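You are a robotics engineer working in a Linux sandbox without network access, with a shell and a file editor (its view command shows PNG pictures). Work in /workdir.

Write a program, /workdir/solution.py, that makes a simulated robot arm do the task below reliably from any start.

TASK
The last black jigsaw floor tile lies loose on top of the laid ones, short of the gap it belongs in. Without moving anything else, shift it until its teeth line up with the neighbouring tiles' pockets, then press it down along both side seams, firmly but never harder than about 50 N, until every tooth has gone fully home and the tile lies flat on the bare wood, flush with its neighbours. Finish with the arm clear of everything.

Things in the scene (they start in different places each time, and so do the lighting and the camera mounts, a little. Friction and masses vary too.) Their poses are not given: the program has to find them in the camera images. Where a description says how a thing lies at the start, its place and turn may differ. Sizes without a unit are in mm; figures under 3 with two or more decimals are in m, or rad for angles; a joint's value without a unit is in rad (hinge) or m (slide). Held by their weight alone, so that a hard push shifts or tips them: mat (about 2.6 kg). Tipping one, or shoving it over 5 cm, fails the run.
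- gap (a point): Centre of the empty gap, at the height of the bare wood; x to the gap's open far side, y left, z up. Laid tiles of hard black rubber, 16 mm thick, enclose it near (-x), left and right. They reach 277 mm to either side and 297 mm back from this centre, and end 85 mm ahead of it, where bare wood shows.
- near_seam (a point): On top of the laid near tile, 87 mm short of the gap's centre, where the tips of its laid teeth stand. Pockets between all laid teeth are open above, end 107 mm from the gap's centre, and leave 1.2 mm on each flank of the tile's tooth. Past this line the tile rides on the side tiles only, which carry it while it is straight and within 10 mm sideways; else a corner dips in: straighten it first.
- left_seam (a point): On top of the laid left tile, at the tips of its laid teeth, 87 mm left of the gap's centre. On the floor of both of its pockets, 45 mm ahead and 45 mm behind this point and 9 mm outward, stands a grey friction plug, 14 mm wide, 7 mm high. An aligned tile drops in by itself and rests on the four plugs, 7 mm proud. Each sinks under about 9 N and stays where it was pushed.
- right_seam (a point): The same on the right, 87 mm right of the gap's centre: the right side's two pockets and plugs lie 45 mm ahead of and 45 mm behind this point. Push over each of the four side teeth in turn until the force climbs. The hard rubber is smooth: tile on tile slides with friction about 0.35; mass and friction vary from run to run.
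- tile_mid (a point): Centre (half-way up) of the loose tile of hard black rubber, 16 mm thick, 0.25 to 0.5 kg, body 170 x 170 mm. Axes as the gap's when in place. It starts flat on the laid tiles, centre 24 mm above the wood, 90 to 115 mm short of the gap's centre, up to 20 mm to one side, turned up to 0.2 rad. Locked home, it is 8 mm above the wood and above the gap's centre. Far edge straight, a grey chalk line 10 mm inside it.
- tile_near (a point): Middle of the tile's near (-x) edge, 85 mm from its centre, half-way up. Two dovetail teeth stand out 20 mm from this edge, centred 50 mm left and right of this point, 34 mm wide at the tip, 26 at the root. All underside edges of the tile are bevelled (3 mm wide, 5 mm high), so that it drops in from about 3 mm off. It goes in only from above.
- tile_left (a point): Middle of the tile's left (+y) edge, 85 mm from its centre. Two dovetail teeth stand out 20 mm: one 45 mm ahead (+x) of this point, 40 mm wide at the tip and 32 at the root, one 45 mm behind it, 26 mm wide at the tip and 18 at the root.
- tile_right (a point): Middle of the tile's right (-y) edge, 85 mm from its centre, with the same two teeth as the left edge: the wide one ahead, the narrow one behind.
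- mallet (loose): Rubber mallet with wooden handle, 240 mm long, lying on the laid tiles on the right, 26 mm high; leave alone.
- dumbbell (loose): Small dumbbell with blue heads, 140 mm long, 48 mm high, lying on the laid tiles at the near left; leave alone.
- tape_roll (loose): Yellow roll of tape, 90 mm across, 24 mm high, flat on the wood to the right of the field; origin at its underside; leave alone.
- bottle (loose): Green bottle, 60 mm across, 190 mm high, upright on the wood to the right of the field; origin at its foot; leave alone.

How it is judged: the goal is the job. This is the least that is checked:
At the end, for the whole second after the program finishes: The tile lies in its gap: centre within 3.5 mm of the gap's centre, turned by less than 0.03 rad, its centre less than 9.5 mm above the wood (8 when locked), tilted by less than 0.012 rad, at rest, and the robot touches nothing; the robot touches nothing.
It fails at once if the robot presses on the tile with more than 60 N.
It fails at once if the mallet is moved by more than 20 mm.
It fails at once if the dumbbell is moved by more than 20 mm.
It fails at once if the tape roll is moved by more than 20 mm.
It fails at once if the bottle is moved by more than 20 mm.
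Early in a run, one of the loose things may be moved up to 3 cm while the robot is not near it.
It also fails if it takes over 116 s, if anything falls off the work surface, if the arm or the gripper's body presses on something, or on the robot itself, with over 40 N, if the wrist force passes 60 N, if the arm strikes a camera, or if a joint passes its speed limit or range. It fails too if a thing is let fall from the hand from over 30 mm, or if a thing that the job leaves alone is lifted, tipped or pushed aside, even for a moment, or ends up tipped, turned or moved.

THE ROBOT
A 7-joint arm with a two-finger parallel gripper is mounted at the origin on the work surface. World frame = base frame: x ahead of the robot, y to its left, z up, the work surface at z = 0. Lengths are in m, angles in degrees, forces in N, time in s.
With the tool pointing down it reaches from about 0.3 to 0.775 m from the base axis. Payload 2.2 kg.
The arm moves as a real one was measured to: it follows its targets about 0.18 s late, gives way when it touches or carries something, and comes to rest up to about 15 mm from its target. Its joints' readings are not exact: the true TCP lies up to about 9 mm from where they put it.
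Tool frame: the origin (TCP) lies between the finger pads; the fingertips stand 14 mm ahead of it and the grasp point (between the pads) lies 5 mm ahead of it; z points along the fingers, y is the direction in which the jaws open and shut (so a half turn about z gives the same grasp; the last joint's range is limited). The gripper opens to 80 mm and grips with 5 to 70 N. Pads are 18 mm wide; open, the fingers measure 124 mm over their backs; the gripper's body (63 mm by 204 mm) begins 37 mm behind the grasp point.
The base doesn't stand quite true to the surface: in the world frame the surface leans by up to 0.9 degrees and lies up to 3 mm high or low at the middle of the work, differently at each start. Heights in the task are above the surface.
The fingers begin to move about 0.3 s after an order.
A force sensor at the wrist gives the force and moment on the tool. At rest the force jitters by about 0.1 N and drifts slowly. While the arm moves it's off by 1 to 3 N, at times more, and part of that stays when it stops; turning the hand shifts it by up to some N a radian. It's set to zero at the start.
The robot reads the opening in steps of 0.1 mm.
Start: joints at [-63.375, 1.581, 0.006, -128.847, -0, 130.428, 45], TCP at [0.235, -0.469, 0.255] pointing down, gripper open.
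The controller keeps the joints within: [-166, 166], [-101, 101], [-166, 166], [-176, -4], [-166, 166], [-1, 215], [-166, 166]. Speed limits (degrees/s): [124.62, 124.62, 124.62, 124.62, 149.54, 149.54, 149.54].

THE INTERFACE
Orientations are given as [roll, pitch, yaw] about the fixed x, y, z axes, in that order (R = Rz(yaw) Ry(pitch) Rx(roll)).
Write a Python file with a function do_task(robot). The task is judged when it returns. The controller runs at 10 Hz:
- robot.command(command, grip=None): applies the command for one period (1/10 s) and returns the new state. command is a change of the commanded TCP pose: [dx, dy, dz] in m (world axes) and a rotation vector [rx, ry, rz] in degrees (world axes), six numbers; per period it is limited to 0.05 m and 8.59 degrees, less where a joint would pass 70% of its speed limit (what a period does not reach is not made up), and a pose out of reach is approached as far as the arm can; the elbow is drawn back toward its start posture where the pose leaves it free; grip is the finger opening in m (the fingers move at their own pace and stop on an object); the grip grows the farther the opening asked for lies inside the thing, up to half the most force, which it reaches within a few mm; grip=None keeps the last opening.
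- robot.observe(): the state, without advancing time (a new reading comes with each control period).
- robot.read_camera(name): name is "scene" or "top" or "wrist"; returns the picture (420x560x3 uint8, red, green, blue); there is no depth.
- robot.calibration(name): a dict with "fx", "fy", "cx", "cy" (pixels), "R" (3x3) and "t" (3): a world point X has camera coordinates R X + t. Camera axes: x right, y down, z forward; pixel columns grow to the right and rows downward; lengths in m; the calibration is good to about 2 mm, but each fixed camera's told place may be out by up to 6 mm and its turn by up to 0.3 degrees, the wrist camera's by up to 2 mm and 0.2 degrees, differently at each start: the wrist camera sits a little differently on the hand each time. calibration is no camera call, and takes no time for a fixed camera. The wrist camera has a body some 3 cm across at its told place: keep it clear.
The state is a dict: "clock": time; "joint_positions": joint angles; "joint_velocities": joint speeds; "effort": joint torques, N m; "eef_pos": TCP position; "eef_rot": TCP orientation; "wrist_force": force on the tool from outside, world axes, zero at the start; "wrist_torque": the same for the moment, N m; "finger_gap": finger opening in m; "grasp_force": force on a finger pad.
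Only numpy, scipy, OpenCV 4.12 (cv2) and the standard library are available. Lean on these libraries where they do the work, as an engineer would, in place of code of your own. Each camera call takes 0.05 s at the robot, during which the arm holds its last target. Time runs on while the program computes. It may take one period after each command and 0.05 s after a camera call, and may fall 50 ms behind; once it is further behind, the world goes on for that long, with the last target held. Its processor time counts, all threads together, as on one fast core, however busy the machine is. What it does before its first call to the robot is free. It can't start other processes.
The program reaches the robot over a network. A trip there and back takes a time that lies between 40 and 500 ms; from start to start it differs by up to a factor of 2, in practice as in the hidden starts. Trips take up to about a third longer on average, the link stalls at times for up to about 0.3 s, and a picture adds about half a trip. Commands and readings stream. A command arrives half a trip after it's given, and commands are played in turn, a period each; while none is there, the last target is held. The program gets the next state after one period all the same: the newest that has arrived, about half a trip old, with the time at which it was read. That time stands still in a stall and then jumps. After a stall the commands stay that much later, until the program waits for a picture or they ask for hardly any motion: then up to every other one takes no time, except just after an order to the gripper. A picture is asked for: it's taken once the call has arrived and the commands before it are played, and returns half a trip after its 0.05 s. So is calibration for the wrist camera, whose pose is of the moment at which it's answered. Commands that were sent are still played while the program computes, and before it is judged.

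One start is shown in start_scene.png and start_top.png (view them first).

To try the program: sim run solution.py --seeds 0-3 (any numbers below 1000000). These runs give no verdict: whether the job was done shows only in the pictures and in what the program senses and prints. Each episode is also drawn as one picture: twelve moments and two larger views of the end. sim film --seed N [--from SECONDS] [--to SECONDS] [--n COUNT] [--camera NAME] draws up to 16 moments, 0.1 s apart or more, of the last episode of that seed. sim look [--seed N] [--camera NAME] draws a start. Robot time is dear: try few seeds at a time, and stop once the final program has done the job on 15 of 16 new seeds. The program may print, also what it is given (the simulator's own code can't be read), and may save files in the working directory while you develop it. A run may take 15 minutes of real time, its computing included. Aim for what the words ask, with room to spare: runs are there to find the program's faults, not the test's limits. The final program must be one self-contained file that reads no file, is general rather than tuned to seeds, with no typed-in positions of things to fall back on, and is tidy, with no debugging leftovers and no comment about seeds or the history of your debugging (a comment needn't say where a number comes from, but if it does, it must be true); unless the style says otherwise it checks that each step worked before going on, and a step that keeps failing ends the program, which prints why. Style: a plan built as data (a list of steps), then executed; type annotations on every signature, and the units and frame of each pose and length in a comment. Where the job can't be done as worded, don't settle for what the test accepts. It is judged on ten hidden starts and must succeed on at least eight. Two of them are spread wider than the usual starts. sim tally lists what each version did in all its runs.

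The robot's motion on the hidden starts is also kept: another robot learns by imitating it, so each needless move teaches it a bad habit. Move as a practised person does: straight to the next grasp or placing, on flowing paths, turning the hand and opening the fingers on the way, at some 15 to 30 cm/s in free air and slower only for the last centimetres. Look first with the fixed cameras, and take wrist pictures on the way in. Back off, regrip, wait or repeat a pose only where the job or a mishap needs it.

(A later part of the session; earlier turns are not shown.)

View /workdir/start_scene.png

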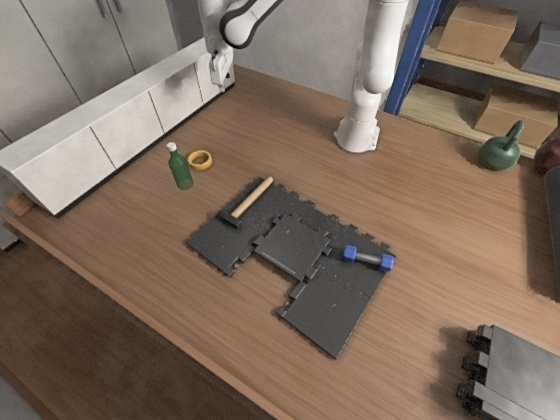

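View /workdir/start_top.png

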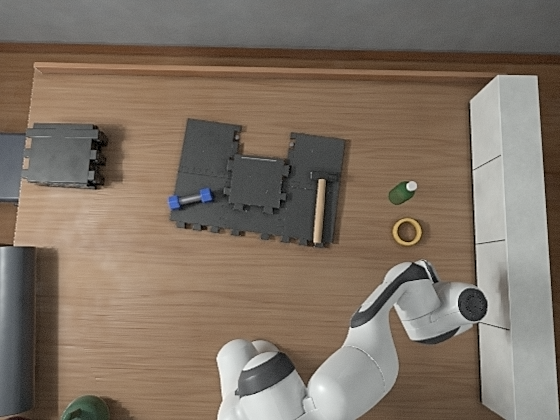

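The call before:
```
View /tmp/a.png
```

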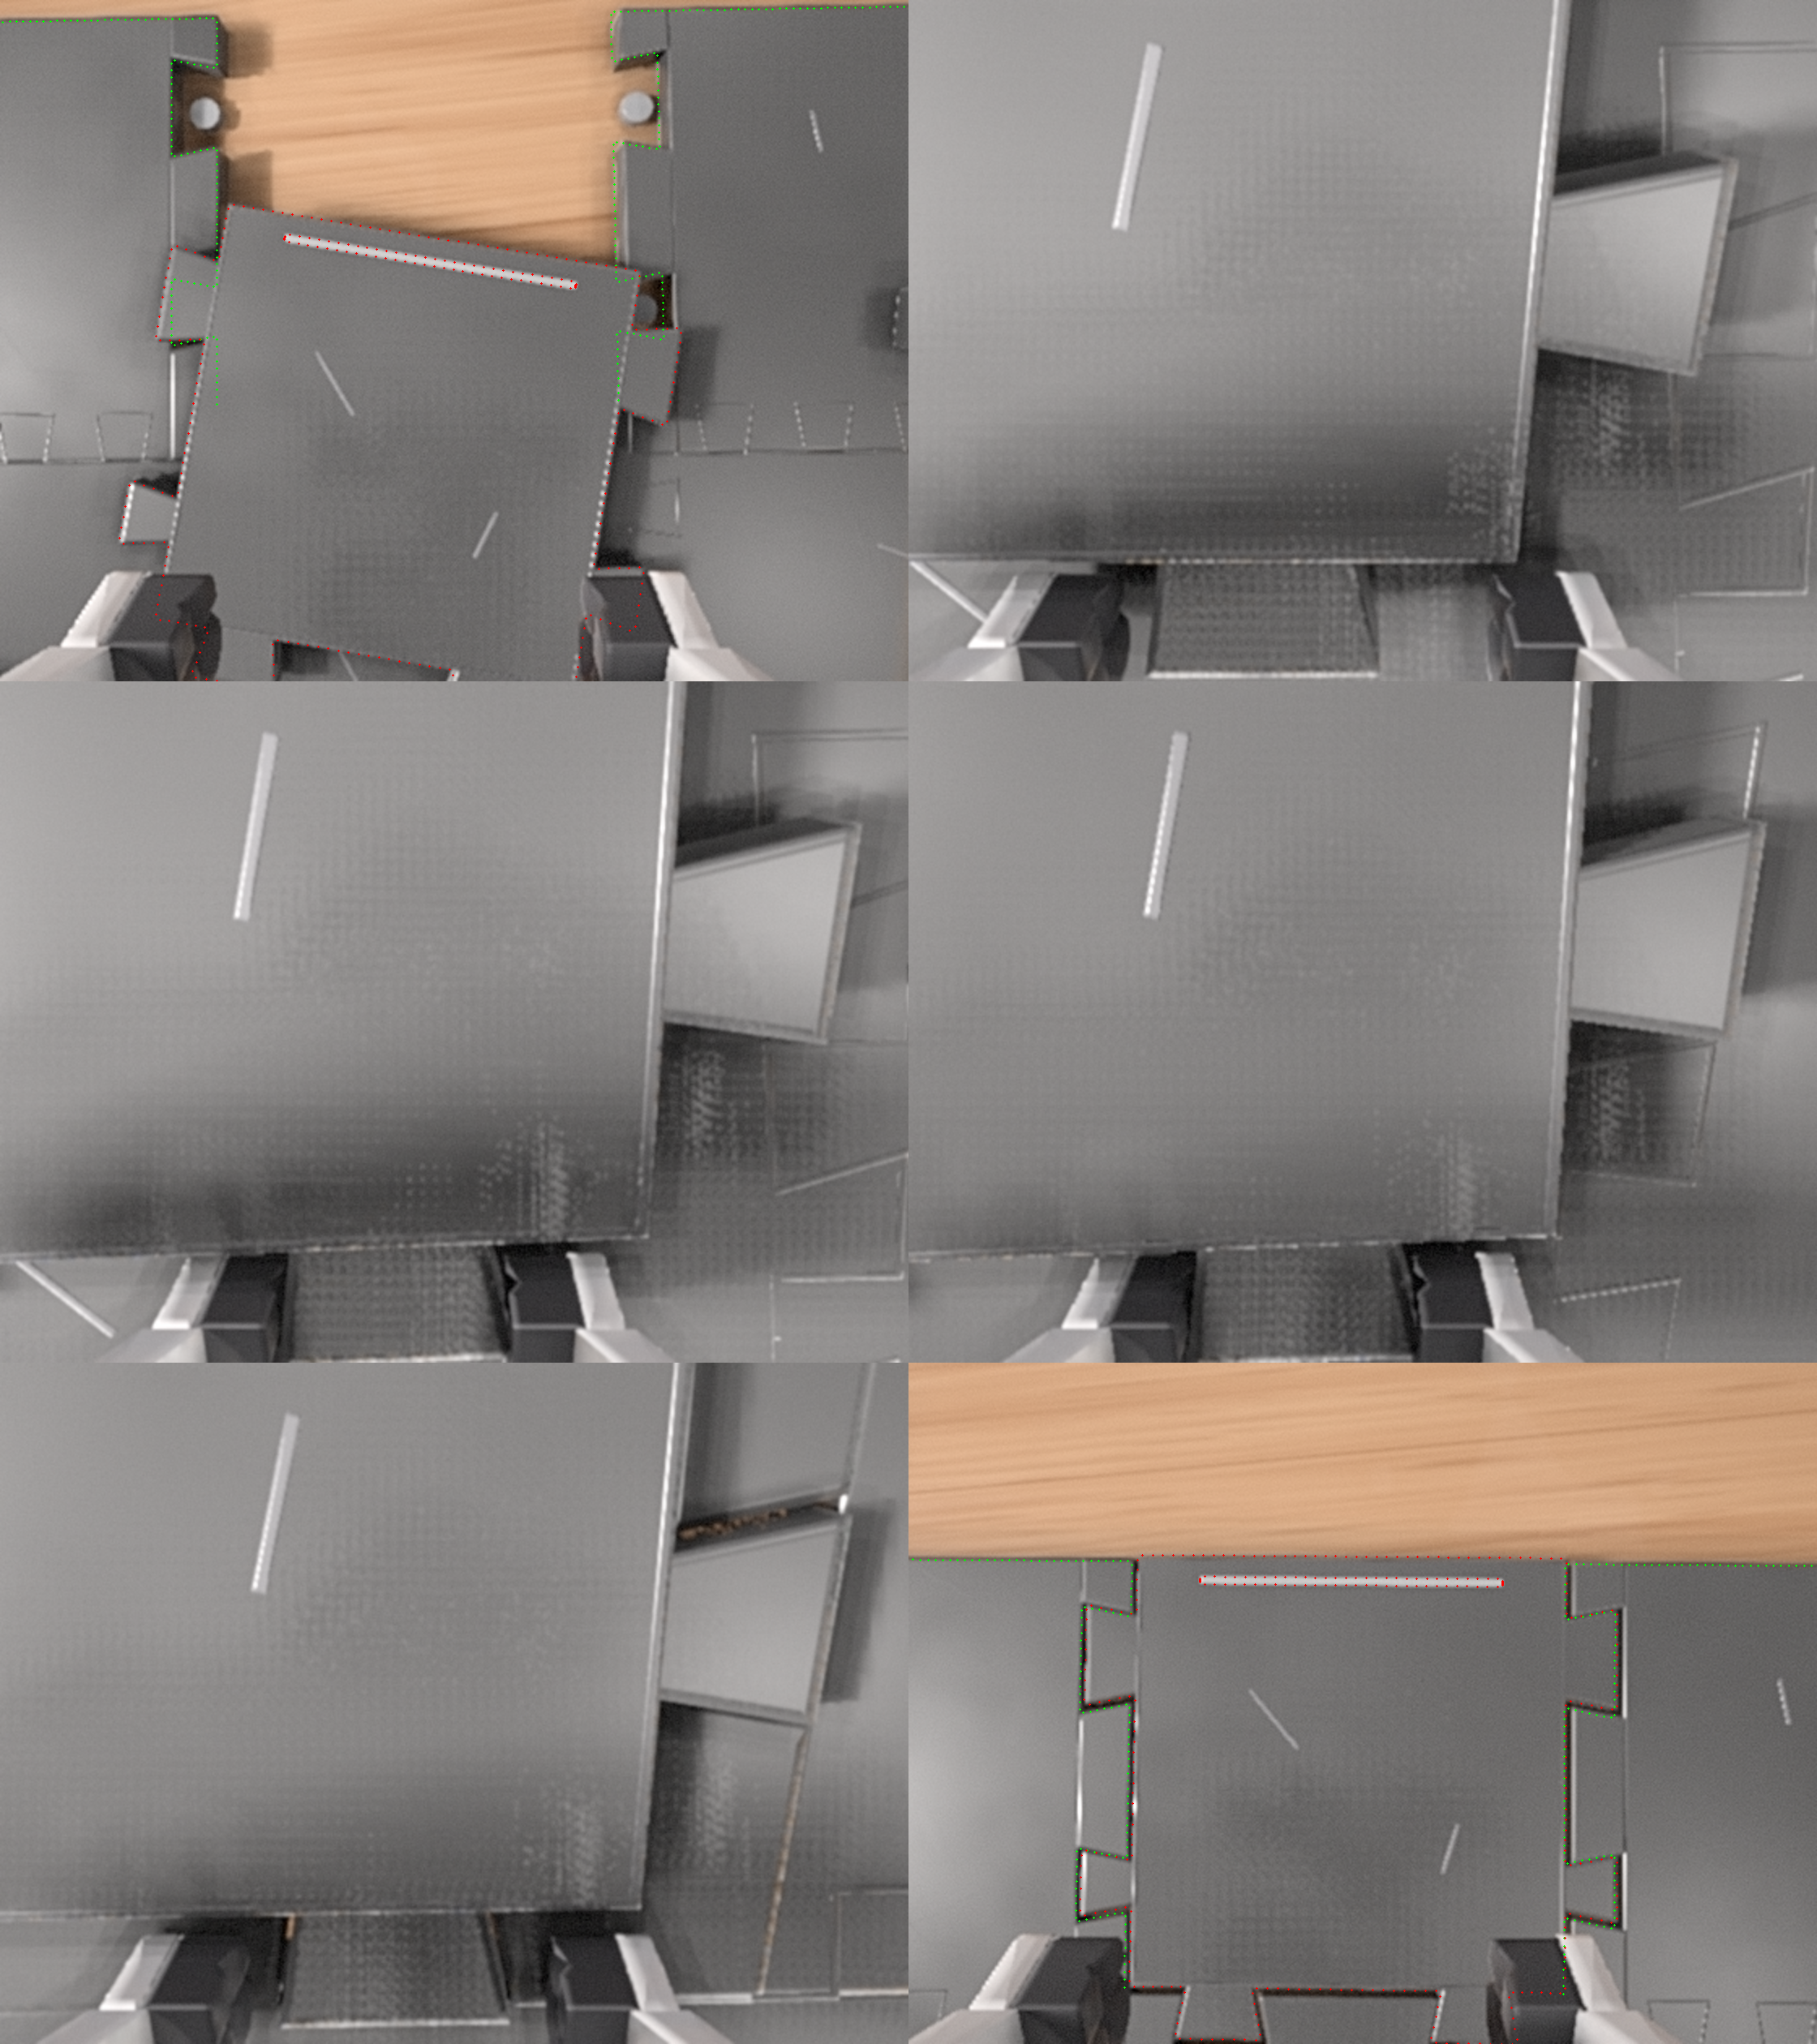

